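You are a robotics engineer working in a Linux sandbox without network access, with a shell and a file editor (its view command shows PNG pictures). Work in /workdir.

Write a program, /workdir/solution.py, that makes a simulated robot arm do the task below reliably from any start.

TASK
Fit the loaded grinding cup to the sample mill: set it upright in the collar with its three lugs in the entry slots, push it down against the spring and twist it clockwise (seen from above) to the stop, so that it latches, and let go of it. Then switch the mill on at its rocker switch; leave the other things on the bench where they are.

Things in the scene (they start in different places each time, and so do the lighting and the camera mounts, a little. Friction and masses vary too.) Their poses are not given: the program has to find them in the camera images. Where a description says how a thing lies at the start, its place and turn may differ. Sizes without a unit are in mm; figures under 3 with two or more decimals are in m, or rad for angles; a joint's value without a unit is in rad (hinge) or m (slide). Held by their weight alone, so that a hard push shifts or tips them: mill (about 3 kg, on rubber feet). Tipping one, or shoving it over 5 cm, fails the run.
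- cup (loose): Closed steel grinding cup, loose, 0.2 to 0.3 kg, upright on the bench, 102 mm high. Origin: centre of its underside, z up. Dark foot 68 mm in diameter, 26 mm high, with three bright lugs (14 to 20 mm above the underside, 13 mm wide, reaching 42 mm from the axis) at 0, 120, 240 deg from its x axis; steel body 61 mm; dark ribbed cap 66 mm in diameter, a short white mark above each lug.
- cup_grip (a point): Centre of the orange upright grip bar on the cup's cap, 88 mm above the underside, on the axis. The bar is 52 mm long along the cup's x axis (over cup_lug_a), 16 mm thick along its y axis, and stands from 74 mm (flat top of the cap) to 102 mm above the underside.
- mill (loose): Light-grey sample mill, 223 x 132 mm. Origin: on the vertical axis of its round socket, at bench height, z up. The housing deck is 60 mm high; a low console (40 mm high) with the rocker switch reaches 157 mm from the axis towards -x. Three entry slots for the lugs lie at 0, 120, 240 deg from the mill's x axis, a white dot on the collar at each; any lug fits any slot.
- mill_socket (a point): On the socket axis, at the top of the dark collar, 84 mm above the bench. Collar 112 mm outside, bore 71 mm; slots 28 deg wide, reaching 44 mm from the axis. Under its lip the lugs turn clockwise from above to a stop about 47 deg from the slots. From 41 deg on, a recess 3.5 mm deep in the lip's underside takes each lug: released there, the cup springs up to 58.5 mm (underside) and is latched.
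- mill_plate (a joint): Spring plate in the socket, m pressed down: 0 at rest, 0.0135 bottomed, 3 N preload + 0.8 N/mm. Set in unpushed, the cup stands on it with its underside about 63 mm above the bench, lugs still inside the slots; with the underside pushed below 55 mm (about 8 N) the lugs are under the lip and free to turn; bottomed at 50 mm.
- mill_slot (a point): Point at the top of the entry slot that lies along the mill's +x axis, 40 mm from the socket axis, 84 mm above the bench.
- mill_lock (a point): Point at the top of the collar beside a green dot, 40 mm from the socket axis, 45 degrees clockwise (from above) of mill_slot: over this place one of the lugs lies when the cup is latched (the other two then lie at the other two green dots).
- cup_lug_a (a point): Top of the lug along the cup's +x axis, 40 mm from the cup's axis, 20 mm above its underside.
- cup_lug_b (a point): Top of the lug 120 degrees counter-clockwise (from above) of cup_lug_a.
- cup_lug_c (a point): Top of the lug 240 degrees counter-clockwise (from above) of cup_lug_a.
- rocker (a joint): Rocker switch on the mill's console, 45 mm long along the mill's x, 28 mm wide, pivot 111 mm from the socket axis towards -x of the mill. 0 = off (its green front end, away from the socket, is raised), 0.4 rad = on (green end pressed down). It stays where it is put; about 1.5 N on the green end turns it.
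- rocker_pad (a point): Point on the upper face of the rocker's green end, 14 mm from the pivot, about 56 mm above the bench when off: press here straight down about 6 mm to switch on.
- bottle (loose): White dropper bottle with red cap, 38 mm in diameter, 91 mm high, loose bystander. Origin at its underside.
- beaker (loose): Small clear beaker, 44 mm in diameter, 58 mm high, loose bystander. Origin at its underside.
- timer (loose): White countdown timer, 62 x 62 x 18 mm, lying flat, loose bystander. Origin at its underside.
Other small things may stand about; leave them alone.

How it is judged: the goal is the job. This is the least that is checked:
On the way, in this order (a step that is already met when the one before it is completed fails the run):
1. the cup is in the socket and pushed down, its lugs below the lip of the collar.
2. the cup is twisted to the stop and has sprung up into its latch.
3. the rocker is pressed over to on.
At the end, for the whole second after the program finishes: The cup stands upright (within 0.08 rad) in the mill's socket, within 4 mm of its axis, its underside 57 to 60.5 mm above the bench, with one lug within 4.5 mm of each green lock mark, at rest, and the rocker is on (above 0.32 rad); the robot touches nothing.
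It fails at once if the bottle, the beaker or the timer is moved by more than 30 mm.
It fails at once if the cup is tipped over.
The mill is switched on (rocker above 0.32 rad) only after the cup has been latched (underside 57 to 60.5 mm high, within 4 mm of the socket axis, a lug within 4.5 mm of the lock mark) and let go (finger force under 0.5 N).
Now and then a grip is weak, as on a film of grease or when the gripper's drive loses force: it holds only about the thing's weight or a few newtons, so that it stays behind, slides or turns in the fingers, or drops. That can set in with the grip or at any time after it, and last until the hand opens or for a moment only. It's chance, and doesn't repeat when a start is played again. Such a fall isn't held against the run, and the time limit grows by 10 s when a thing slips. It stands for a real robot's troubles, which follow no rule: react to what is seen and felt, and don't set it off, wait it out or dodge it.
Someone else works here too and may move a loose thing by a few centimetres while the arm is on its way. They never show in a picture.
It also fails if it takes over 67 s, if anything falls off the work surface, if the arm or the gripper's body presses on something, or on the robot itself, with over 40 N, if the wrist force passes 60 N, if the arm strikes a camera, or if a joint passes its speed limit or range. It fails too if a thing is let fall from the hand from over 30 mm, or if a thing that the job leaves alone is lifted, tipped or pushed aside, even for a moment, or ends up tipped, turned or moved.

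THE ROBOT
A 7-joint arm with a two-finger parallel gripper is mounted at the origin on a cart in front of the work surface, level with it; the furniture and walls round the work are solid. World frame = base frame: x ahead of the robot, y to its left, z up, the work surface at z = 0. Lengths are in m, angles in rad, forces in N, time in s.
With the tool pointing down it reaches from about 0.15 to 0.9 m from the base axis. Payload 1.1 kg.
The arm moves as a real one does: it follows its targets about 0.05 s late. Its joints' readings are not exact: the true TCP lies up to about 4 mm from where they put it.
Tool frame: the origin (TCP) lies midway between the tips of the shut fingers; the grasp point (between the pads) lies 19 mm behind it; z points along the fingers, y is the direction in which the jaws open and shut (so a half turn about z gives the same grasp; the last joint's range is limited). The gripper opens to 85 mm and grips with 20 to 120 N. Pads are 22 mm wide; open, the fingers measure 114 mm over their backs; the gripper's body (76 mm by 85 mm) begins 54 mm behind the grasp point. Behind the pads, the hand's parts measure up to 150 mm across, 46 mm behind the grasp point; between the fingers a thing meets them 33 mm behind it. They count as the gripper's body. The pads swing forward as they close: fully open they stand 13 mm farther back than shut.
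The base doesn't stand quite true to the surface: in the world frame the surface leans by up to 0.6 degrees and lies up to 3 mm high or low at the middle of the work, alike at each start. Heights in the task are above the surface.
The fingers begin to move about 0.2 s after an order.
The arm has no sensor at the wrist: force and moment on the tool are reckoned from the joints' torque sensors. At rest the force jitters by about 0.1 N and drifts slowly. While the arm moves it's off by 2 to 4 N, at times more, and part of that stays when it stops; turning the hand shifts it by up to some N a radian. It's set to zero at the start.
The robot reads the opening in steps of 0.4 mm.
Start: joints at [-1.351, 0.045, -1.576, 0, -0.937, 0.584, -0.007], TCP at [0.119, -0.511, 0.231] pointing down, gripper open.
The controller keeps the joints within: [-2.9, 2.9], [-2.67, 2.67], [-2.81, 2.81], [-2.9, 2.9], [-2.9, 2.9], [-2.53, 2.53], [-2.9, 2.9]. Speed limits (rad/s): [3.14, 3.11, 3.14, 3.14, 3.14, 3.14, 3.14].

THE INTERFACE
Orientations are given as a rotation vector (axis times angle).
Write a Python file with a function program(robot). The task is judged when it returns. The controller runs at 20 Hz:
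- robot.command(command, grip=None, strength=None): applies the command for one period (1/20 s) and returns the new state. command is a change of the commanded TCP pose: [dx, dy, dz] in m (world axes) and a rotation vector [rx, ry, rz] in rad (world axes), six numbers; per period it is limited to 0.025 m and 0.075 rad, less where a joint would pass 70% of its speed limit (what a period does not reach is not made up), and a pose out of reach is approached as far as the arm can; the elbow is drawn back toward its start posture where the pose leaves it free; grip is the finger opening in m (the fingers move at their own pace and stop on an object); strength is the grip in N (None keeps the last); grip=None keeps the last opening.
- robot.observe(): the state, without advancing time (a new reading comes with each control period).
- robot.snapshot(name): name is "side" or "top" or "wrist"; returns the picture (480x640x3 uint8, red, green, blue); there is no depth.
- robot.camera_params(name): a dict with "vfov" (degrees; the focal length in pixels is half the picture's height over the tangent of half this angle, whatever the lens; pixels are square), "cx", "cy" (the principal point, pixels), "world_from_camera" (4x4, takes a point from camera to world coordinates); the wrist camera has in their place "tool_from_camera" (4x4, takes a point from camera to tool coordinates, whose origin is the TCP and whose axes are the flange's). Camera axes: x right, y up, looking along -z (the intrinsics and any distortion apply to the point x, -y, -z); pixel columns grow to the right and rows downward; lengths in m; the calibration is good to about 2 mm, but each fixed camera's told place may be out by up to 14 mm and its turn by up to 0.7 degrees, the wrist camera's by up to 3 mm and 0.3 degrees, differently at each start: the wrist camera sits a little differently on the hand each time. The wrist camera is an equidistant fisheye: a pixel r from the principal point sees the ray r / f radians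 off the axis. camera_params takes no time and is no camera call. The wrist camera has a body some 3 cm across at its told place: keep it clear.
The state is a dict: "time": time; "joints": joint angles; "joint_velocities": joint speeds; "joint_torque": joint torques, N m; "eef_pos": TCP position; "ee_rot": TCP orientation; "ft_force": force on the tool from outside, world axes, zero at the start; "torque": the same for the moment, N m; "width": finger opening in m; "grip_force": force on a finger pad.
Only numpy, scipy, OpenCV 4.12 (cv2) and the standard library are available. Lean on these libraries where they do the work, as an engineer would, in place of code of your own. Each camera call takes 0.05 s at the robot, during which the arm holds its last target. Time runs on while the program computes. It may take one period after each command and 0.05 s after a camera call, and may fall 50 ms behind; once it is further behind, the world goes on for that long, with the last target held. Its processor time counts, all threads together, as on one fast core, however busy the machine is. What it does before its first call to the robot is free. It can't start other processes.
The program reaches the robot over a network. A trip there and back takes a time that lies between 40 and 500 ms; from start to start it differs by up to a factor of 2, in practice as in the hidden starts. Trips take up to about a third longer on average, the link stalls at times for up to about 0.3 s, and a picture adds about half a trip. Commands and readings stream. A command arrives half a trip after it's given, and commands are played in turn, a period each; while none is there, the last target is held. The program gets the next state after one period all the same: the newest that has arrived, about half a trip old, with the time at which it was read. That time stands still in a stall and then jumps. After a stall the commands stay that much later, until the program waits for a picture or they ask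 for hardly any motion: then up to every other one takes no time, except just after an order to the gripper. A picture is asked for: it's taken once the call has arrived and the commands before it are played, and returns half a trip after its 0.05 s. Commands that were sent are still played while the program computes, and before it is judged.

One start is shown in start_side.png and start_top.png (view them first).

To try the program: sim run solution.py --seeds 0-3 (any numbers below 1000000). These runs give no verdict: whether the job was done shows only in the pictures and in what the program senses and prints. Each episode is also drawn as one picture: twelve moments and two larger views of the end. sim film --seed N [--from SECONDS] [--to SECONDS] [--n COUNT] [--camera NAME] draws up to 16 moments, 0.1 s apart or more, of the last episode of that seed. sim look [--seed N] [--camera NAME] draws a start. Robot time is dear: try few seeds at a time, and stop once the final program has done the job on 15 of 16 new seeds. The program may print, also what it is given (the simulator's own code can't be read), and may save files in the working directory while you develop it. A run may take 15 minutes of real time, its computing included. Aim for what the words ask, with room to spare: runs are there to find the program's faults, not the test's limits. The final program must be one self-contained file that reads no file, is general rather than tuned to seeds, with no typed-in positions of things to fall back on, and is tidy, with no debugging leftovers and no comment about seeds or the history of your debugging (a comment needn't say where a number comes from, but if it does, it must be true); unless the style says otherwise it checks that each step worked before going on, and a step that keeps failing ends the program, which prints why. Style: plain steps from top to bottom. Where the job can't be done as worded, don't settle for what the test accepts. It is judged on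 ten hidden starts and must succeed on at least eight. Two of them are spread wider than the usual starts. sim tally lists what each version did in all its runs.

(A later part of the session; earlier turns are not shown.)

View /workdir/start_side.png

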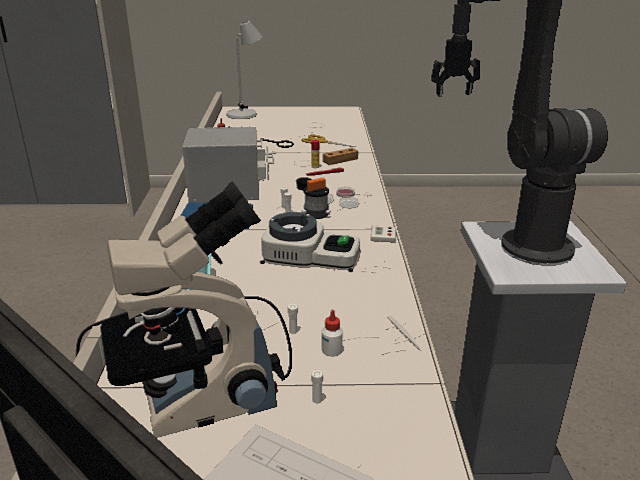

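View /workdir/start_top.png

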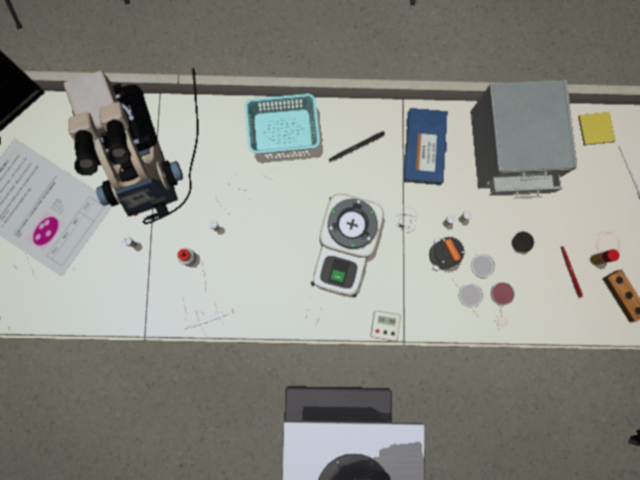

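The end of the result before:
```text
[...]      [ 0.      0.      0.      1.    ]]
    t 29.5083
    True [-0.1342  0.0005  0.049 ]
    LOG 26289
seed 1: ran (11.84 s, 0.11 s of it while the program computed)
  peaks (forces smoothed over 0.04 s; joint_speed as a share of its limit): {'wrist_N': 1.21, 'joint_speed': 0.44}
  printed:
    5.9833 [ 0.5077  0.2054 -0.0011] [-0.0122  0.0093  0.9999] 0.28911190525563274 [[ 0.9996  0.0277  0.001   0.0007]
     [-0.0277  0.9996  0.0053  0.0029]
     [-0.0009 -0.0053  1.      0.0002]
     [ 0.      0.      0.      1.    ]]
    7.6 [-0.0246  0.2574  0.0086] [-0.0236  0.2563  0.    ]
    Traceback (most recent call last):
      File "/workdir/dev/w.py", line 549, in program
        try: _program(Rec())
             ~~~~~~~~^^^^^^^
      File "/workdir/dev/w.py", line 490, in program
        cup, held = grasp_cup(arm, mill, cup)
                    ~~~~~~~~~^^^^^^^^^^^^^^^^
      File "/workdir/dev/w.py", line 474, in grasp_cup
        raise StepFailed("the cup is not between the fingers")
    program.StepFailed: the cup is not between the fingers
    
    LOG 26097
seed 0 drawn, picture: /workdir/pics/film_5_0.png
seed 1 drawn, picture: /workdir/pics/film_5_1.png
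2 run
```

```bash
cd /workdir; cat > dev/show.py <<'E'
import sys,pickle,cv2,numpy as np
d=pickle.load(open(f'dev/log_{sys.argv[1]}.pkl','rb'))
P=d['pics']; idx=[int(i) for i in sys.argv[2].split(',')] if len(sys.argv)>2 else range(len(P))
I=[]
for i in idx:
    im=(255*(P[i][1][60:420,120:560,::-1]/255)**.7).astype('u1').copy(); cv2.putText(im,'%d t=%.1f'%(i,P[i][2]['time']),(5,20),0,.6,(0,0,255),2); I.append(im)
while len(I)%4: I.append(0*I[0])
cv2.imwrite('m.png',np.vstack([np.hstack(I[k:k+4]) for k in range(0,len(I),4)]))
E
cat > dev/tr.py <<'E'
import sys,pickle,numpy as np
from scipy.spatial.transform import Rotation as R
np.set_printoptions(precision=2,suppress=True,linewidth=170)
d=pickle.load(open(f'dev/log_{sys.argv[1]}.pkl','rb'));a,b=map(float,sys.argv[2:4]);k=int(sys.argv[4]) if len(sys.argv)>4 else 1
s=d['log'][0][2];p=np.array(s['eef_pos']);r=R.from_rotvec(s['ee_rot']);F=R.from_euler('x',np.pi)
for i,(c,g,s) in enumerate(d['log']):
    p=p+c[:3];r=R.from_rotvec(c[3:])*r
    if a<=s['time']<=b and i%k==0: print('%.2f'%s['time'],'z %.1f'%(s['eef_pos'][2]*1e3),(s['eef_pos']-p)*1e3,'yaw %.1f %.1f'%((r*F).as_euler('xyz',True)[2],(R.from_rotvec(s['ee_rot'])*F).as_euler('xyz',True)[2]),s['ft_force'],s['torque'],'t7 %.2f w %.1f g %.0f'%(s['joint_torque'][6],s['width']*1e3,s['grip_force']))
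E
python3 dev/show.py 26289 4,5,6,7,8,9,10,11,12,13,14,15,16; python3 dev/tr.py 26289 11 14 3;python3 dev/tr.py 26289 16 24.6; python3 dev/tr.py 26289 29.4 32
```

View /workdir/m.png

```text
11.20 z 79.6 [ 0.58 -0.32  1.5 ] yaw -22.9 -22.9 [-4.65 -0.8  -0.72] [-0.17  0.83  0.13] t7 0.35 w 64.8 g 0
11.35 z 79.2 [ 0.38 -0.33  1.11] yaw -22.9 -22.9 [-5.23 -0.79 -0.95] [-0.18  0.91  0.17] t7 0.48 w 64.8 g 0
11.50 z 79.0 [ 0.28 -0.36  0.9 ] yaw -22.9 -22.9 [-5.19 -0.76 -1.1 ] [-0.18  0.91  0.16] t7 0.49 w 54.4 g 0
11.64 z 78.9 [ 0.26 -0.37  0.83] yaw -22.9 -22.9 [-5.27 -0.78 -0.87] [-0.14  0.9   0.16] t7 0.40 w 33.2 g 0
11.79 z 79.0 [ 0.35 -0.33  0.89] yaw -22.9 -22.9 [-4.59 -1.92  7.44] [-0.32  0.75  0.16] t7 0.43 w 14.3 g 82
12.12 z 78.9 [ 0.28 -0.39 -4.02] yaw -22.9 -22.9 [-4.22 -0.34 -3.46] [-0.11  0.78  0.14] t7 0.37 w 15.4 g 28
12.28 z 82.9 [ -1.85  -2.08 -23.23] yaw -22.9 -22.9 [-5.85  0.97 -3.73] [0.21 1.01 0.23] t7 0.58 w 15.8 g 14
12.43 z 109.8 [ -1.93  -2.26 -30.15] yaw -22.9 -22.9 [-4.28 -1.17 -3.9 ] [-0.27  0.78  0.11] t7 0.31 w 13.9 g 84
12.57 z 145.9 [  0.24  -0.81 -25.64] yaw -22.9 -22.9 [-3.6   0.4  -2.67] [0.06 0.66 0.14] t7 0.14 w 13.9 g 84
12.72 z 177.8 [  1.17  -0.12 -11.04] yaw -22.9 -22.9 [-3.69 -0.08 -2.4 ] [-0.06  0.66  0.14] t7 0.10 w 13.9 g 85
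12.88 z 192.2 [1.2  0.   2.12] yaw -22.9 -22.9 [-3.08 -0.59 -1.85] [-0.14  0.54  0.1 ] t7 -0.06 w 13.9 g 85
13.20 z 192.4 [-0.8   2.5   2.32] yaw -22.2 -22.9 [-2.69 -0.96 -2.49] [-0.18  0.5   0.08] t7 -0.23 w 13.9 g 85
13.34 z 192.4 [-7.85 14.52  2.09] yaw -18.6 -21.5 [-5.87 -0.17 -2.35] [-0.11  0.98  0.18] t7 -0.15 w 13.9 g 85
13.49 z 192.2 [-13.21  24.28   1.48] yaw -12.4 -17.5 [-6.29  0.79 -2.77] [0.06 1.06 0.23] t7 -0.07 w 13.9 g 85
13.65 z 192.1 [-17.17  30.24   0.88] yaw -4.0 -10.8 [-5.37 -1.96 -4.45] [-0.5   0.95  0.16] t7 -0.18 w 13.9 g 85
13.80 z 191.9 [-22.28  33.6    0.12] yaw 5.6 -2.3 [-4.44 -1.   -2.07] [-0.15  0.73  0.16] t7 -0.12 w 13.9 g 85
13.95 z 192.4 [-23.93  33.75  -0.  ] yaw 15.6 7.3 [-7.74 -1.22 -2.3 ] [-0.23  1.29  0.33] t7 0.03 w 13.9 g 85
16.02 z 174.6 [-0.31 -0.44 -0.04] yaw 40.9 40.9 [-5.56 -3.88 -3.72] [-0.74  0.93  0.32] t7 0.16 w 13.9 g 85
16.07 z 174.9 [ 0.2  -0.39  0.23] yaw 40.9 40.9 [-5.4  -4.   -3.79] [-0.73  0.92  0.31] t7 0.11 w 13.9 g 85
16.28 z 175.2 [ 0.52 -0.36  1.55] yaw 40.9 40.9 [-5.84 -3.76 -3.6 ] [-0.71  0.95  0.33] t7 0.11 w 13.9 g 85
16.33 z 175.3 [ 0.71 -0.33  2.59] yaw 40.9 40.9 [-5.92 -3.91 -3.24] [-0.73  1.    0.33] t7 0.13 w 13.9 g 85
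16.38 z 175.2 [ 0.89 -0.31  3.52] yaw 40.9 40.9 [-6.02 -3.89 -3.38] [-0.72  0.99  0.34] t7 0.12 w 13.9 g 85
16.40 z 175.2 [ 1.15 -0.28  4.51] yaw 40.9 40.9 [-6.09 -4.01 -3.59] [-0.73  1.    0.33] t7 0.14 w 13.9 g 85
16.48 z 175.0 [ 1.74 -0.23  4.34] yaw 40.9 40.9 [-5.1  -3.79 -3.47] [-0.69  0.88  0.29] t7 0.01 w 13.9 g 85
16.53 z 174.8 [ 1.98 -0.19  5.12] yaw 40.9 40.9 [-5.27 -3.86 -3.56] [-0.73  0.87  0.3 ] t7 0.12 w 13.9 g 85
16.57 z 174.5 [ 2.24 -0.16  4.8 ] yaw 40.9 40.9 [-5.11 -3.78 -3.28] [-0.72  0.85  0.28] t7 0.04 w 13.9 g 85
16.62 z 173.6 [ 2.45 -0.13  3.93] yaw 40.9 40.9 [-5.38 -3.43 -3.57] [-0.65  0.92  0.3 ] t7 0.09 w 13.9 g 85
16.68 z 172.4 [ 1.98 -0.18  3.74] yaw 40.9 40.9 [-5.65 -3.45 -3.54] [-0.68  0.93  0.3 ] t7 0.11 w 13.9 g 85
16.73 z 171.3 [ 1.47 -0.22  3.58] yaw 40.9 40.9 [-5.53 -3.27 -3.52] [-0.63  0.93  0.3 ] t7 0.12 w 13.9 g 85
16.78 z 170.4 [ 0.85 -0.27  3.69] yaw 40.9 40.9 [-5.44 -3.7  -4.43] [-0.71  0.88  0.32] t7 0.08 w 13.9 g 85
16.83 z 169.7 [ 0.39 -0.31  4.  ] yaw 40.9 40.9 [-5.11 -3.52 -3.82] [-0.69  0.84  0.3 ] t7 0.01 w 13.9 g 85
16.88 z 168.8 [ 0.06 -0.33  4.12] yaw 40.9 40.9 [-4.49 -4.16 -3.24] [-0.75  0.76  0.29] t7 0.09 w 13.9 g 85
16.93 z 167.9 [-0.29 -0.34  4.19] yaw 40.9 40.9 [-4.5  -4.65 -3.79] [-0.88  0.75  0.3 ] t7 0.03 w 13.9 g 85
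16.98 z 167.1 [-0.58 -0.37  4.46] yaw 40.9 40.9 [-4.61 -4.79 -3.59] [-0.9   0.77  0.31] t7 0.08 w 13.9 g 85
17.03 z 166.5 [-0.65 -0.35  4.84] yaw 40.9 40.9 [-4.83 -4.69 -2.75] [-0.85  0.81  0.29] t7 0.01 w 13.9 g 85
17.08 z 165.8 [-0.55 -0.33  4.1 ] yaw 40.9 40.9 [-4.75 -4.23 -2.12] [-0.73  0.81  0.29] t7 0.01 w 13.9 g 85
17.12 z 165.0 [-0.46 -0.3   4.33] yaw 40.9 40.9 [-4.84 -4.58 -2.35] [-0.78  0.83  0.29] t7 0.04 w 13.9 g 85
17.18 z 163.7 [-0.34 -0.3   3.04] yaw 40.9 40.9 [-5.01 -4.25 -3.07] [-0.77  0.84  0.31] t7 0.10 w 13.9 g 85
17.23 z 162.9 [-0.32 -0.36  2.16] yaw 40.9 40.9 [-5.02 -4.66 -3.17] [-0.82  0.85  0.31] t7 0.13 w 13.9 g 85
17.28 z 162.1 [-0.34 -0.44  1.43] yaw 40.9 40.9 [-4.94 -4.72 -2.99] [-0.88  0.83  0.3 ] t7 0.14 w 13.9 g 85
17.33 z 161.5 [-0.13 -0.48  0.86] yaw 40.9 40.9 [-4.95 -4.95 -3.43] [-0.91  0.83  0.31] t7 0.12 w 13.9 g 85
17.38 z 161.3 [-0.1  -0.52  0.56] yaw 40.9 40.9 [-4.8  -5.36 -3.23] [-0.97  0.82  0.31] t7 0.16 w 13.9 g 85
17.43 z 161.2 [-0.12 -0.55  0.48] yaw 40.9 40.9 [-5.01 -5.47 -3.2 ] [-0.97  0.85  0.33] t7 0.26 w 13.9 g 85
17.48 z 161.2 [-0.12 -0.53  1.47] yaw 40.9 40.9 [-5.19 -5.67 -3.33] [-1.03  0.88  0.32] t7 0.19 w 13.9 g 85
17.53 z 161.2 [-0.15 -0.53  2.46] yaw 40.9 40.9 [-5.19 -5.73 -3.48] [-1.04  0.87  0.34] t7 0.22 w 13.9 g 85
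17.58 z 161.1 [-0.11 -0.51  3.43] yaw 40.9 40.9 [-5.69 -5.71 -3.27] [-1.05  0.92  0.32] t7 0.23 w 13.9 g 85
17.62 z 160.8 [ 0.22 -0.5   4.08] yaw 40.9 40.9 [-5.76 -5.86 -3.54] [-1.1   0.99  0.35] t7 0.27 w 13.9 g 85
17.68 z 159.7 [ 0.29 -0.48  3.98] yaw 40.9 40.9 [-6.22 -5.87 -3.53] [-1.12  1.02  0.36] t7 0.27 w 13.9 g 85
17.73 z 158.7 [ 0.21 -0.48  3.97] yaw 40.9 40.9 [-6.05 -4.71 -3.72] [-0.91  0.99  0.34] t7 0.23 w 13.9 g 85
17.78 z 157.2 [ 0.14 -0.48  3.54] yaw 40.9 40.9 [-6.21 -4.18 -2.95] [-0.76  1.06  0.36] t7 0.32 w 13.9 g 85
17.83 z 156.1 [ 0.12 -0.49  3.42] yaw 40.9 40.9 [-6.25 -3.7  -3.2 ] [-0.67  1.05  0.36] t7 0.28 w 13.9 g 85
17.88 z 155.0 [ 0.07 -0.49  3.33] yaw 40.9 40.9 [-5.94 -3.88 -3.68] [-0.73  1.    0.32] t7 0.25 w 13.9 g 85
17.93 z 154.2 [ 0.06 -0.47  3.49] yaw 40.9 40.9 [-5.46 -4.03 -3.41] [-0.75  0.91  0.3 ] t7 0.21 w 13.9 g 85
17.98 z 153.0 [ 0.06 -0.47  3.34] yaw 40.9 40.9 [-5.21 -4.4  -2.55] [-0.76  0.9   0.31] t7 0.32 w 13.9 g 85
18.02 z 152.2 [ 0.07 -0.44  3.51] yaw 40.9 40.9 [-4.35 -4.28 -2.22] [-0.75  0.74  0.28] t7 0.21 w 13.9 g 85
18.08 z 151.0 [ 0.06 -0.45  3.35] yaw 40.9 40.9 [-4.32 -3.71 -2.11] [-0.62  0.75  0.27] t7 0.29 w 13.9 g 85
18.13 z 150.1 [ 0.06 -0.44  3.37] yaw 40.9 40.9 [-4.15 -3.66 -2.32] [-0.64  0.71  0.24] t7 0.24 w 13.9 g 85
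18.18 z 149.1 [ 0.05 -0.45  3.37] yaw 40.9 40.9 [-4.57 -3.75 -1.74] [-0.65  0.74  0.28] t7 0.30 w 13.9 g 85
18.23 z 148.4 [ 0.19 -0.43  3.76] yaw 40.9 40.9 [-5.32 -4.18  0.03] [-0.78  0.96  0.3 ] t7 0.35 w 13.9 g 85
18.28 z 147.6 [ 0.3  -0.41  3.96] yaw 40.9 40.9 [-4.96 -4.27  0.57] [-0.84  0.9   0.29] t7 0.33 w 13.9 g 85
18.33 z 146.8 [ 0.36 -0.39  4.13] yaw 40.9 40.9 [-5.1  -5.24  1.24] [-1.01  0.94  0.29] t7 0.40 w 13.9 g 85
18.38 z 145.9 [ 0.39 -0.38  4.22] yaw 40.9 40.9 [-5.33 -4.82  2.56] [-0.96  1.02  0.29] t7 0.35 w 13.9 g 85
18.43 z 144.9 [ 0.4  -0.37  4.24] yaw 40.9 40.9 [-5.75 -5.4   3.79] [-1.02  1.07  0.32] t7 0.34 w 13.9 g 85
18.48 z 144.1 [ 0.41 -0.36  4.42] yaw 40.9 40.9 [-5.18 -5.04  4.59] [-0.93  0.98  0.27] t7 0.38 w 13.9 g 85
18.53 z 143.0 [ 0.42 -0.35  4.26] yaw 40.9 40.9 [-5.35 -5.07  6.17] [-0.92  1.04  0.28] t7 0.36 w 13.9 g 86
18.58 z 142.0 [ 0.44 -0.35  4.29] yaw 40.9 40.9 [-5.41 -5.03  6.6 ] [-0.89  1.06  0.28] t7 0.47 w 13.9 g 86
18.62 z 141.2 [ 0.45 -0.34  4.52] yaw 40.9 40.9 [-6.19 -4.45  6.27] [-0.83  1.18  0.29] t7 0.42 w 13.9 g 86
18.68 z 140.2 [ 0.47 -0.34  3.51] yaw 40.9 40.9 [-6.75 -4.11  7.55] [-0.76  1.29  0.29] t7 0.38 w 13.9 g 86
18.73 z 139.5 [ 0.5  -0.34  3.79] yaw 40.9 40.9 [-7.23 -4.5   7.52] [-0.87  1.38  0.32] t7 0.42 w 13.9 g 86
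18.78 z 138.6 [ 0.47 -0.33  3.94] yaw 40.9 40.9 [-6.67 -4.1   7.81] [-0.8   1.27  0.3 ] t7 0.49 w 13.9 g 86
18.83 z 138.3 [ 0.51 -0.32  4.64] yaw 40.9 40.9 [-7.24 -4.14  8.52] [-0.8   1.39  0.3 ] t7 0.33 w 13.9 g 86
18.88 z 137.8 [ 0.55 -0.32  4.07] yaw 40.9 40.9 [-6.71 -4.86  8.99] [-0.92  1.34  0.28] t7 0.44 w 13.9 g 86
18.93 z 136.9 [ 0.56 -0.3   4.23] yaw 40.9 40.9 [-6.5  -5.02  9.54] [-0.93  1.29  0.27] t7 0.38 w 13.9 g 86
18.98 z 136.1 [ 0.55 -0.31  4.45] yaw 40.9 40.9 [-6.36 -5.37  9.48] [-1.03  1.24  0.29] t7 0.48 w 13.9 g 86
19.03 z 135.8 [ 0.57 -0.3   5.08] yaw 40.9 40.9 [-6.61 -5.33 10.32] [-1.01  1.3   0.25] t7 0.40 w 13.9 g 86
19.08 z 135.3 [ 0.67 -0.3   4.64] yaw 40.9 40.9 [-7.43 -5.35 18.6 ] [-1.    1.48  0.27] t7 0.43 w 13.9 g 88
19.13 z 135.3 [ 0.84 -0.27  3.53] yaw 40.9 40.9 [-8.73 -5.1  21.65] [-0.98  1.84  0.26] t7 0.33 w 13.9 g 88
19.18 z 135.3 [ 0.89 -0.27  1.01] yaw 40.9 40.9 [-9.16 -4.96 22.32] [-0.95  1.9   0.27] t7 0.37 w 13.9 g 88
19.23 z 135.3 [ 0.9  -0.28 -1.51] yaw 40.9 40.9 [-9.13 -4.88 22.48] [-0.96  1.9   0.23] t7 0.33 w 13.9 g 88
19.28 z 135.3 [ 0.92 -0.29 -2.54] yaw 40.9 40.9 [-9.27 -5.04 22.36] [-0.95  1.9   0.26] t7 0.44 w 13.9 g 88
19.33 z 135.3 [ 0.93 -0.29 -2.51] yaw 40.9 40.9 [-9.11 -5.11 18.89] [-0.98  1.88  0.28] t7 0.37 w 13.9 g 88
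19.38 z 135.4 [ 0.87 -0.32 -2.43] yaw 40.9 40.9 [-7.66 -5.6  12.05] [-1.11  1.5   0.29] t7 0.52 w 13.9 g 87
19.43 z 135.4 [ 0.8  -0.33 -2.43] yaw 40.9 40.9 [-6.83 -5.55 11.77] [-1.12  1.34  0.27] t7 0.39 w 13.9 g 87
19.48 z 135.4 [ 0.81 -0.31 -2.41] yaw 40.9 40.9 [-6.85 -5.5  11.53] [-1.11  1.33  0.28] t7 0.44 w 13.9 g 87
19.53 z 135.4 [ 0.8  -0.32 -2.42] yaw 40.9 40.9 [-6.83 -5.57 11.71] [-1.12  1.33  0.26] t7 0.41 w 13.9 g 87
19.57 z 135.4 [ 0.81 -0.32 -2.41] yaw 40.9 40.9 [-6.72 -5.52 11.73] [-1.11  1.33  0.28] t7 0.33 w 13.9 g 87
19.62 z 135.4 [ 0.81 -0.3  -2.42] yaw 40.9 40.9 [-6.72 -5.53 11.71] [-1.09  1.31  0.27] t7 0.35 w 13.9 g 87
19.68 z 135.4 [ 0.82 -0.31 -2.4 ] yaw 40.9 40.9 [-6.8  -5.53 11.78] [-1.09  1.34  0.27] t7 0.37 w 13.9 g 87
19.73 z 135.4 [ 0.8  -0.31 -2.43] yaw 40.9 40.9 [-6.78 -5.55 11.83] [-1.09  1.32  0.28] t7 0.39 w 13.9 g 87
19.78 z 135.4 [ 0.81 -0.32 -2.41] yaw 40.9 40.9 [-6.61 -5.46 11.87] [-1.1   1.33  0.27] t7 0.34 w 13.9 g 87
19.83 z 135.4 [ 0.82 -0.32 -2.42] yaw 40.7 40.9 [-6.76 -5.48 11.82] [-1.1   1.31  0.29] t7 0.38 w 13.9 g 87
19.88 z 135.4 [ 0.8  -0.33 -2.43] yaw 40.4 40.9 [-6.8  -5.47 11.86] [-1.08  1.33  0.28] t7 0.35 w 13.9 g 87
19.93 z 135.4 [ 0.8  -0.32 -2.43] yaw 39.8 40.9 [-6.91 -5.34 11.6 ] [-1.1   1.35  0.28] t7 0.54 w 13.9 g 87
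19.98 z 135.4 [ 0.81 -0.31 -2.42] yaw 39.0 40.7 [-6.58 -5.58 11.92] [-1.09  1.26  0.32] t7 0.67 w 13.9 g 87
20.03 z 135.4 [ 0.84 -0.3  -2.41] yaw 38.1 40.3 [-6.21 -5.03 11.7 ] [-0.99  1.21  0.35] t7 0.68 w 13.9 g 87
20.08 z 135.4 [ 0.82 -0.3  -2.41] yaw 36.9 39.7 [-6.16 -3.94 11.52] [-0.84  1.17  0.35] t7 0.68 w 13.9 g 87
20.13 z 135.4 [ 0.83 -0.29 -2.4 ] yaw 35.5 38.8 [-6.4  -4.03 12.01] [-0.82  1.22  0.33] t7 0.63 w 13.9 g 87
20.18 z 135.4 [ 0.83 -0.28 -2.4 ] yaw 33.9 37.8 [-6.24 -4.38 11.86] [-0.87  1.21  0.36] t7 0.60 w 13.9 g 87
20.23 z 135.4 [ 0.81 -0.26 -2.42] yaw 32.2 36.5 [-6.58 -4.88 11.26] [-1.    1.25  0.37] t7 0.63 w 13.9 g 87
20.28 z 135.4 [ 0.82 -0.25 -2.4 ] yaw 30.4 35.1 [-6.77 -5.27 11.1 ] [-1.05  1.26  0.36] t7 0.69 w 13.9 g 87
20.33 z 135.4 [ 0.84 -0.24 -2.39] yaw 28.4 33.5 [-5.86 -4.64 11.63] [-0.94  1.13  0.31] t7 0.60 w 13.9 g 87
20.38 z 135.4 [ 0.81 -0.21 -2.41] yaw 26.4 31.8 [-6.22 -5.6  11.39] [-1.09  1.21  0.35] t7 0.62 w 13.9 g 87
20.43 z 135.4 [ 0.8  -0.19 -2.41] yaw 24.2 30.2 [-5.44 -4.96 11.06] [-0.97  1.04  0.3 ] t7 0.54 w 13.9 g 87
20.48 z 135.4 [ 0.79 -0.19 -2.41] yaw 22.1 27.9 [-4.63 -4.33 11.15] [-0.88  0.93  0.24] t7 0.56 w 13.9 g 87
20.53 z 135.4 [ 0.78 -0.18 -2.42] yaw 19.9 25.8 [-5.15 -4.44 11.66] [-0.89  1.07  0.29] t7 0.62 w 13.9 g 87
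20.57 z 135.4 [ 0.79 -0.17 -2.4 ] yaw 17.7 24.1 [-5.47 -3.49 11.63] [-0.71  1.09  0.28] t7 0.60 w 13.9 g 87
20.63 z 135.4 [ 0.79 -0.16 -2.41] yaw 15.5 21.5 [-5.48 -3.   10.52] [-0.65  1.08  0.27] t7 0.58 w 13.9 g 87
20.68 z 135.4 [ 0.76 -0.13 -2.43] yaw 13.4 19.4 [-5.85 -3.07 11.01] [-0.64  1.16  0.31] t7 0.58 w 13.9 g 87
20.73 z 135.4 [ 0.77 -0.12 -2.4 ] yaw 11.3 17.2 [-6.27 -2.03 12.81] [-0.44  1.23  0.29] t7 0.57 w 13.9 g 87
20.78 z 135.4 [ 0.77 -0.11 -2.41] yaw 9.4 15.0 [-7.02 -2.   12.32] [-0.41  1.36  0.31] t7 0.59 w 13.9 g 87
20.83 z 135.4 [ 0.78 -0.1  -2.4 ] yaw 7.5 12.9 [-6.48 -3.19 12.98] [-0.58  1.25  0.29] t7 0.61 w 13.9 g 87
20.88 z 135.4 [ 0.77 -0.08 -2.4 ] yaw 5.8 10.9 [-7.48 -2.56 12.03] [-0.52  1.41  0.34] t7 0.60 w 13.9 g 87
20.93 z 135.4 [ 0.74 -0.07 -2.41] yaw 4.3 9.0 [-7.87 -1.98 10.46] [-0.47  1.53  0.4 ] t7 0.64 w 13.9 g 87
20.98 z 135.4 [ 0.75 -0.07 -2.41] yaw 2.9 7.2 [-7.6  -1.91 12.28] [-0.4   1.46  0.33] t7 0.64 w 13.9 g 87
21.03 z 135.4 [ 0.74 -0.06 -2.42] yaw 1.7 5.5 [-6.73 -1.46 11.72] [-0.34  1.32  0.29] t7 0.59 w 13.9 g 87
21.07 z 135.4 [ 0.76 -0.04 -2.4 ] yaw 0.7 4.2 [-6.84 -1.89 12.22] [-0.4   1.34  0.28] t7 0.56 w 13.9 g 87
21.13 z 135.4 [ 0.75 -0.06 -2.41] yaw -0.1 2.6 [-6.66 -2.2  11.89] [-0.47  1.29  0.3 ] t7 0.57 w 13.9 g 87
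21.18 z 135.4 [ 0.74 -0.03 -2.42] yaw -0.7 1.7 [-7.1  -1.54 12.54] [-0.32  1.34  0.31] t7 0.60 w 13.9 g 87
21.23 z 135.4 [ 0.75 -0.03 -2.41] yaw -1.0 0.6 [-6.56 -1.55 13.08] [-0.27  1.28  0.29] t7 0.54 w 13.9 g 87
21.28 z 135.4 [ 0.75 -0.03 -2.4 ] yaw -1.1 -0.2 [-6.71 -0.39 12.91] [-0.1   1.28  0.31] t7 0.57 w 13.9 g 87
21.33 z 135.4 [ 0.74 -0.03 -2.4 ] yaw -1.1 -0.7 [-7.12 -0.37 12.99] [-0.06  1.4   0.33] t7 0.55 w 13.9 g 87
21.38 z 135.4 [ 0.75 -0.02 -2.39] yaw -1.1 -1.0 [-7.06 -0.46 13.34] [-0.06  1.34  0.32] t7 0.58 w 13.9 g 87
21.43 z 135.4 [ 0.75 -0.01 -2.4 ] yaw -1.1 -1.1 [-6.85 -0.25 13.09] [-0.02  1.3   0.32] t7 0.54 w 13.9 g 87
21.48 z 135.4 [ 0.75 -0.03 -2.4 ] yaw -1.1 -1.1 [-6.95 -0.1  13.16] [-0.03  1.33  0.33] t7 0.56 w 13.9 g 87
21.53 z 135.4 [ 0.75 -0.02 -2.41] yaw -1.1 -1.1 [-6.93 -0.01 13.11] [-0.02  1.34  0.32] t7 0.59 w 13.9 g 87
21.58 z 135.4 [ 0.74 -0.02 -2.41] yaw -1.1 -1.1 [-6.94 -0.12 12.95] [-0.01  1.34  0.33] t7 0.54 w 13.9 g 87
21.63 z 135.4 [ 0.74 -0.02 -2.41] yaw -1.1 -1.1 [-6.89 -0.2  12.95] [-0.01  1.33  0.32] t7 0.52 w 13.9 g 87
21.68 z 135.4 [ 0.75 -0.03 -2.41] yaw -1.4 -1.1 [-6.86 -0.1  12.9 ] [-0.04  1.33  0.33] t7 0.58 w 13.9 g 87
21.73 z 135.4 [ 0.75 -0.03 -2.41] yaw -1.6 -1.1 [-6.89 -0.08 12.92] [-0.01  1.33  0.32] t7 0.58 w 13.9 g 87
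21.78 z 135.4 [ 0.75 -0.02 -2.41] yaw -1.9 -1.2 [-6.66 -0.01 13.11] [0.   1.3  0.33] t7 0.65 w 13.9 g 87
21.83 z 135.4 [ 0.75 -0.02 -2.4 ] yaw -2.1 -1.4 [-6.81  0.07 13.37] [0.03 1.3  0.31] t7 0.58 w 13.9 g 87
21.88 z 135.4 [ 0.75 -0.02 -2.41] yaw -2.4 -1.7 [-6.82 -0.31 13.69] [-0.01  1.29  0.31] t7 0.58 w 13.9 g 87
21.93 z 135.4 [ 0.75 -0.01 -2.41] yaw -2.6 -1.9 [-6.83 -0.31 13.69] [-0.01  1.32  0.31] t7 0.56 w 13.9 g 87
21.98 z 135.4 [ 0.74 -0.01 -2.4 ] yaw -2.9 -2.2 [-7.2  -0.14 13.4 ] [-0.01  1.37  0.34] t7 0.66 w 13.9 g 87
22.02 z 135.4 [ 0.74 -0.01 -2.41] yaw -3.1 -2.4 [-7.02 -0.19 13.29] [-0.03  1.36  0.32] t7 0.56 w 13.9 g 87
22.08 z 135.4 [ 0.75 -0.01 -2.41] yaw -3.4 -2.7 [-7.02 -0.12 13.44] [0.01 1.33 0.34] t7 0.57 w 13.9 g 87
22.13 z 135.4 [ 0.75 -0.   -2.4 ] yaw -3.6 -2.9 [-7.05 -0.29 12.92] [-0.04  1.35  0.32] t7 0.57 w 13.9 g 87
22.15 z 135.4 [ 0.75 -0.01 -2.4 ] yaw -3.9 -3.0 [-7.04 -0.15 12.99] [-0.04  1.33  0.33] t7 0.55 w 13.9 g 87
22.15 z 135.4 [ 0.75 -0.01 -2.4 ] yaw -4.1 -3.0 [-7.04 -0.15 12.99] [-0.04  1.33  0.33] t7 0.55 w 13.9 g 87
22.15 z 135.4 [ 0.75 -0.01 -2.4 ] yaw -4.4 -3.0 [-7.04 -0.15 12.99] [-0.04  1.33  0.33] t7 0.55 w 13.9 g 87
22.15 z 135.4 [ 0.75 -0.   -2.4 ] yaw -4.6 -3.0 [-7.04 -0.15 12.99] [-0.04  1.33  0.33] t7 0.55 w 13.9 g 87
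22.38 z 135.4 [ 0.74  0.   -2.41] yaw -4.9 -3.6 [-7.03 -0.08 12.78] [-0.01  1.36  0.35] t7 0.57 w 13.9 g 87
22.43 z 135.4 [ 0.74 -0.01 -2.42] yaw -5.1 -3.6 [-6.87  0.11 12.87] [-0.01  1.36  0.31] t7 0.60 w 13.9 g 87
22.48 z 135.4 [ 0.74  0.   -2.41] yaw -5.4 -3.8 [-7.11 -0.2  12.79] [-0.02  1.39  0.32] t7 0.54 w 13.9 g 87
22.53 z 135.4 [ 0.74  0.   -2.42] yaw -5.6 -4.1 [-6.79 -0.13 12.7 ] [-0.06  1.32  0.29] t7 0.57 w 13.9 g 87
22.57 z 135.4 [ 0.75 -0.   -2.41] yaw -5.9 -4.3 [-6.7  -0.3  12.65] [-0.1   1.28  0.29] t7 0.59 w 13.9 g 87
22.63 z 135.4 [ 0.75  0.02 -2.4 ] yaw -6.1 -4.6 [-6.74 -0.51 12.19] [-0.14  1.31  0.29] t7 0.58 w 13.9 g 87
22.68 z 135.4 [ 0.75  0.   -2.41] yaw -6.4 -4.8 [-6.8  -0.91 12.  ] [-0.16  1.32  0.31] t7 0.57 w 13.9 g 87
22.73 z 135.4 [ 0.74  0.03 -2.4 ] yaw -6.6 -5.1 [-6.45 -0.66 11.68] [-0.23  1.25  0.28] t7 0.53 w 13.9 g 87
22.77 z 135.4 [ 0.74  0.03 -2.41] yaw -6.9 -5.3 [-6.17 -0.62 11.78] [-0.16  1.23  0.26] t7 0.51 w 13.9 g 87
22.82 z 135.4 [ 0.74  0.01 -2.41] yaw -7.1 -5.5 [-6.17  0.22 11.9 ] [-0.05  1.22  0.27] t7 0.47 w 13.9 g 87
22.88 z 135.4 [ 0.76  0.01 -2.41] yaw -7.4 -5.8 [-6.2   0.23 12.1 ] [-0.03  1.23  0.27] t7 0.50 w 13.9 g 87
22.93 z 135.4 [ 0.75  0.   -2.41] yaw -7.6 -6.1 [-6.34  0.13 11.93] [-0.04  1.26  0.29] t7 0.57 w 13.9 g 87
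22.98 z 135.4 [ 0.75  0.04 -2.4 ] yaw -7.9 -6.3 [-6.34 -0.36 12.44] [-0.09  1.26  0.34] t7 0.58 w 13.9 g 87
23.02 z 135.4 [ 0.73  0.03 -2.41] yaw -8.1 -6.5 [-6.51 -0.63 12.64] [-0.12  1.28  0.36] t7 0.61 w 13.9 g 87
23.08 z 135.4 [ 0.74  0.04 -2.42] yaw -8.4 -6.8 [-6.59 -1.03 12.71] [-0.19  1.3   0.41] t7 0.68 w 13.9 g 87
23.12 z 135.4 [ 0.74  0.03 -2.41] yaw -8.6 -7.0 [-7.06 -1.07 12.99] [-0.19  1.38  0.5 ] t7 0.75 w 13.9 g 87
23.18 z 135.4 [ 0.72  0.03 -2.4 ] yaw -8.9 -7.2 [-7.47 -0.71 12.36] [-0.16  1.47  0.6 ] t7 0.95 w 13.9 g 87
23.23 z 135.4 [ 0.66  0.02 -2.43] yaw -9.1 -7.5 [-7.47 -0.41 13.12] [-0.07  1.44  0.71] t7 0.95 w 13.9 g 87
23.28 z 135.4 [ 0.65  0.02 -2.42] yaw -9.4 -7.7 [-7.75 -0.58 12.85] [-0.14  1.5   0.79] t7 1.14 w 13.9 g 87
23.32 z 135.4 [ 0.63  0.03 -2.43] yaw -9.6 -7.9 [-7.52 -0.4  12.87] [-0.11  1.44  0.88] t7 1.05 w 13.9 g 87
23.38 z 135.4 [ 0.62  0.03 -2.42] yaw -9.9 -8.1 [-7.72 -0.62 13.07] [-0.15  1.51  0.98] t7 1.28 w 13.9 g 87
23.43 z 135.4 [ 0.59  0.02 -2.43] yaw -9.9 -8.4 [-7.75 -0.51 13.37] [-0.14  1.51  1.08] t7 1.36 w 13.9 g 87
23.48 z 135.4 [ 0.57  0.02 -2.43] yaw -9.9 -8.6 [-7.65 -0.3  13.6 ] [-0.1   1.49  1.19] t7 1.43 w 13.9 g 87
23.53 z 135.4 [ 0.55  0.02 -2.43] yaw -9.9 -8.8 [-7.78 -0.49 13.69] [-0.16  1.5   1.26] t7 1.56 w 13.9 g 88
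23.58 z 135.4 [ 0.53  0.03 -2.43] yaw -9.9 -9.0 [-7.45 -1.22 13.53] [-0.27  1.45  1.34] t7 1.69 w 13.9 g 88
23.63 z 135.4 [ 0.52  0.01 -2.43] yaw -9.9 -9.3 [-7.89 -1.63 13.63] [-0.36  1.5   1.44] t7 1.81 w 13.9 g 88
23.68 z 135.4 [ 0.51 -0.01 -2.44] yaw -9.9 -9.4 [-8.17 -1.83 14.02] [-0.36  1.55  1.51] t7 1.82 w 13.9 g 88
23.73 z 135.4 [ 0.51  0.01 -2.43] yaw -9.9 -9.5 [-8.21 -1.9  13.97] [-0.39  1.54  1.54] t7 1.81 w 13.9 g 88
23.78 z 135.4 [ 0.5   0.   -2.43] yaw -9.9 -9.5 [-8.07 -1.79 14.06] [-0.39  1.57  1.55] t7 1.87 w 13.9 g 88
23.81 z 135.4 [ 0.51  0.01 -2.43] yaw -9.9 -9.5 [-8.22 -1.76 14.01] [-0.37  1.55  1.54] t7 1.81 w 13.9 g 88
23.88 z 135.4 [ 0.49  0.02 -2.44] yaw -9.9 -9.5 [-8.13 -1.73 13.88] [-0.38  1.56  1.55] t7 1.77 w 13.9 g 88
23.93 z 135.4 [ 0.5   0.01 -2.43] yaw -9.9 -9.5 [-8.09 -1.75 13.88] [-0.38  1.54  1.55] t7 1.82 w 13.9 g 88
23.98 z 135.4 [ 0.49  0.01 -2.43] yaw -9.9 -9.5 [-8.2  -1.82 14.  ] [-0.37  1.56  1.53] t7 1.79 w 13.9 g 88
24.03 z 135.2 [ 0.4  -0.02 -2.65] yaw -9.9 -9.9 [-4.78 -2.25 -0.25] [-0.31  0.76  0.14] t7 0.25 w 18.5 g 0
24.06 z 135.2 [ 0.43  0.01 -2.65] yaw -9.9 -9.9 [-4.1  -1.49 -0.7 ] [-0.31  0.71  0.14] t7 0.31 w 22.4 g 0
24.06 z 135.2 [ 0.43  0.01 -2.65] yaw -9.9 -9.9 [-4.1  -1.49 -0.7 ] [-0.31  0.71  0.14] t7 0.31 w 22.4 g 0
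24.06 z 135.2 [ 0.43  0.01 -2.65] yaw -9.9 -9.9 [-4.1  -1.49 -0.7 ] [-0.31  0.71  0.14] t7 0.31 w 22.4 g 0
24.06 z 135.2 [ 0.43  0.01 -2.65] yaw -9.9 -9.9 [-4.1  -1.49 -0.7 ] [-0.31  0.71  0.14] t7 0.31 w 22.4 g 0
24.06 z 135.2 [ 0.43  0.01 -2.65] yaw -9.9 -9.9 [-4.1  -1.49 -0.7 ] [-0.31  0.71  0.14] t7 0.31 w 22.4 g 0
24.32 z 135.0 [-0.64 -0.12 -2.82] yaw -9.9 -9.9 [-3.43 -2.28 -0.07] [-0.39  0.62  0.11] t7 0.43 w 61.8 g 0
24.38 z 135.1 [-0.88 -0.14 -2.67] yaw -9.9 -9.9 [-3.46 -2.49 -0.06] [-0.41  0.57  0.08] t7 0.22 w 64.8 g 0
24.43 z 135.4 [-0.81 -0.13 -2.37] yaw -9.9 -9.9 [-3.39 -2.62  0.08] [-0.41  0.59  0.08] t7 0.40 w 64.8 g 0
29.56 z 65.5 [ 0.48 -0.65  1.87] yaw -19.1 -19.2 [-4.43 -0.76 -1.42] [-0.17  0.78  0.14] t7 0.47 w 0.0 g 0
29.61 z 65.4 [ 0.37 -0.66  2.45] yaw -19.1 -19.2 [-4.22 -0.78 -1.64] [-0.19  0.8   0.14] t7 0.40 w 0.0 g 0
29.66 z 65.1 [ 0.42 -0.64  2.93] yaw -19.1 -19.2 [-4.03 -1.08 -1.61] [-0.23  0.75  0.13] t7 0.34 w 0.0 g 0
29.71 z 64.8 [ 0.54 -0.61  3.34] yaw -19.1 -19.2 [-3.66 -0.87 -1.76] [-0.22  0.7   0.11] t7 0.33 w 0.0 g 0
29.76 z 64.4 [ 0.66 -0.58  3.72] yaw -19.1 -19.2 [-3.94 -0.44 -1.42] [-0.15  0.73  0.12] t7 0.36 w 0.0 g 0
29.81 z 64.0 [ 0.75 -0.56  4.08] yaw -19.1 -19.2 [-4.03  0.07 -1.3 ] [-0.07  0.75  0.17] t7 0.31 w 0.0 g 0
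29.86 z 63.4 [ 0.8  -0.53  4.18] yaw -19.1 -19.2 [-3.96 -0.19 -1.01] [-0.09  0.73  0.17] t7 0.33 w 0.0 g 0
29.90 z 62.6 [ 0.77 -0.54  4.2 ] yaw -19.1 -19.2 [-4.63  0.29 -1.37] [-0.    0.84  0.19] t7 0.46 w 0.0 g 0
29.96 z 61.4 [ 0.62 -0.55  3.77] yaw -19.1 -19.2 [-4.62  0.09 -0.67] [-0.01  0.81  0.18] t7 0.39 w 0.0 g 0
30.00 z 60.5 [ 0.48 -0.58  3.61] yaw -19.1 -19.2 [-4.25 -0.01 -0.82] [-0.01  0.77  0.18] t7 0.43 w 0.0 g 0
30.06 z 59.3 [ 0.32 -0.6   3.16] yaw -19.1 -19.2 [-3.83 -0.85 -0.76] [-0.19  0.69  0.13] t7 0.28 w 0.0 g 0
30.11 z 58.4 [ 0.2  -0.63  3.01] yaw -19.1 -19.2 [-4.   -1.02 -0.58] [-0.18  0.7   0.13] t7 0.32 w 0.0 g 0
30.15 z 57.7 [ 0.18 -0.63  3.06] yaw -19.1 -19.2 [-3.71 -0.43 -0.07] [-0.06  0.64  0.13] t7 0.35 w 0.0 g 0
30.15 z 57.7 [ 0.17 -0.62  3.81] yaw -19.1 -19.2 [-3.71 -0.43 -0.07] [-0.06  0.64  0.13] t7 0.35 w 0.0 g 0
30.15 z 57.7 [ 0.17 -0.62  4.56] yaw -19.1 -19.2 [-3.71 -0.43 -0.07] [-0.06  0.64  0.13] t7 0.35 w 0.0 g 0
30.15 z 57.7 [ 0.16 -0.62  5.31] yaw -19.1 -19.2 [-3.71 -0.43 -0.07] [-0.06  0.64  0.13] t7 0.35 w 0.0 g 0
30.36 z 55.2 [-0.67 -0.39  3.53] yaw -19.1 -19.1 [-5.13  0.67  1.52] [0.14 0.9  0.13] t7 0.27 w -0.0 g 1
30.41 z 55.2 [-0.64 -0.36  4.26] yaw -19.1 -19.1 [-5.21  0.29  1.56] [0.05 0.91 0.12] t7 0.39 w -0.0 g 1
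30.46 z 55.0 [-0.49 -0.33  4.78] yaw -19.1 -19.1 [-5.25 -0.22  2.05] [-0.04  0.92  0.09] t7 0.27 w -0.0 g 1
30.51 z 54.3 [-0.39 -0.31  4.84] yaw -19.1 -19.1 [-5.26 -0.01  1.75] [-0.    0.92  0.12] t7 0.28 w -0.0 g 1
30.56 z 53.4 [-0.32 -0.28  4.71] yaw -19.1 -19.1 [-5.33 -0.53  1.68] [-0.07  0.91  0.1 ] t7 0.31 w -0.0 g 1
30.61 z 52.5 [-0.23 -0.25  4.6 ] yaw -19.1 -19.1 [-4.53 -0.24  1.63] [-0.01  0.82  0.09] t7 0.36 w -0.0 g 1
30.66 z 51.7 [-0.12 -0.23  4.53] yaw -19.1 -19.1 [-4.91 -0.45  1.65] [-0.03  0.91  0.12] t7 0.41 w -0.0 g 1
30.71 z 50.9 [-0.07 -0.21  4.51] yaw -19.1 -19.1 [-4.87 -0.13  2.14] [0.01 0.85 0.12] t7 0.39 w -0.0 g 1
30.76 z 50.2 [-0.17 -0.2   4.51] yaw -19.1 -19.1 [-6.01  0.89  3.07] [0.2  1.02 0.16] t7 0.40 w -0.0 g 1
30.81 z 49.5 [-0.25 -0.21  4.53] yaw -19.1 -19.1 [-5.81  1.15  3.26] [0.25 0.99 0.12] t7 0.42 w -0.0 g 1
30.86 z 48.8 [-0.34 -0.2   4.34] yaw -19.1 -19.1 [-6.92  1.66  9.21] [0.36 1.14 0.12] t7 0.36 w -0.0 g 4
30.91 z 48.6 [-0.3  -0.2   3.14] yaw -19.1 -19.1 [-9.2   1.61 16.74] [0.35 1.51 0.13] t7 0.35 w -0.0 g 8
30.95 z 48.5 [-0.26 -0.19  0.26] yaw -19.1 -19.1 [-10.35   1.7   20.18] [0.34 1.73 0.12] t7 0.40 w -0.0 g 10
31.01 z 48.3 [-0.2  -0.21 -3.9 ] yaw -19.1 -19.1 [-11.59   1.62  25.29] [0.31 1.96 0.1 ] t7 0.37 w -0.0 g 12
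31.06 z 48.1 [-0.17 -0.21 -8.51] yaw -19.1 -19.1 [-13.08   1.58  30.44] [0.3  2.19 0.1 ] t7 0.37 w -0.0 g 15
31.10 z 48.1 [ -0.1   -0.23 -12.57] yaw -19.1 -19.1 [-13.83   1.82  33.27] [0.35 2.3  0.11] t7 0.39 w -0.0 g 16
31.16 z 48.1 [ -0.08  -0.23 -15.35] yaw -19.1 -19.1 [-13.71   1.86  32.84] [0.31 2.29 0.09] t7 0.34 w -0.0 g 16
31.21 z 48.2 [ -0.08  -0.25 -16.18] yaw -19.1 -19.1 [-12.9    1.57  25.48] [0.31 2.21 0.14] t7 0.38 w -0.0 g 13
31.26 z 49.1 [ -0.1   -0.31 -15.28] yaw -19.1 -19.1 [-4.42 -0.19  0.1 ] [-0.04  0.66  0.08] t7 0.34 w -0.0 g 0
31.31 z 51.2 [ -0.12  -0.44 -13.27] yaw -19.1 -19.1 [-2.31 -0.84 -1.09] [-0.16  0.46  0.09] t7 0.31 w 0.0 g 0
31.36 z 54.5 [-1.21 -0.72 -9.93] yaw -19.1 -19.1 [-3.9  -0.97 -0.37] [-0.16  0.64  0.1 ] t7 0.40 w 0.0 g 0
31.41 z 58.4 [-1.43 -0.8  -6.06] yaw -19.1 -19.1 [-3.7  -0.35 -0.38] [-0.08  0.59  0.12] t7 0.33 w 0.0 g 0
31.46 z 61.4 [-0.52 -0.59 -3.  ] yaw -19.1 -19.1 [-4.6  -0.59  0.  ] [-0.13  0.81  0.14] t7 0.44 w 0.0 g 0
31.51 z 63.0 [ 0.24 -0.43 -1.46] yaw -19.1 -19.1 [-4.29 -0.56 -0.43] [-0.16  0.76  0.16] t7 0.40 w 0.0 g 0
31.56 z 63.4 [ 0.26 -0.43 -1.01] yaw -19.1 -19.1 [-4.61 -0.61 -0.52] [-0.13  0.83  0.17] t7 0.35 w 0.0 g 0
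31.77 z 64.1 [-0.16 -0.53 -1.35] yaw -19.1 -19.1 [-4.61 -0.8  -0.35] [-0.13  0.8   0.17] t7 0.38 w 0.0 g 0
31.82 z 64.3 [-0.06 -0.53 -4.17] yaw -19.1 -19.1 [-4.46 -0.83 -0.16] [-0.14  0.79  0.14] t7 0.32 w 0.0 g 0
31.82 z 64.3 [-0.02 -0.55 -8.83] yaw -19.1 -19.1 [-4.46 -0.83 -0.16] [-0.14  0.79  0.14] t7 0.32 w 0.0 g 0
31.82 z 64.3 [  0.04  -0.57 -14.54] yaw -19.1 -19.1 [-4.46 -0.83 -0.16] [-0.14  0.79  0.14] t7 0.32 w 0.0 g 0
31.82 z 64.3 [  0.09  -0.6  -20.62] yaw -19.1 -19.1 [-4.46 -0.83 -0.16] [-0.14  0.79  0.14] t7 0.32 w 0.0 g 0
```

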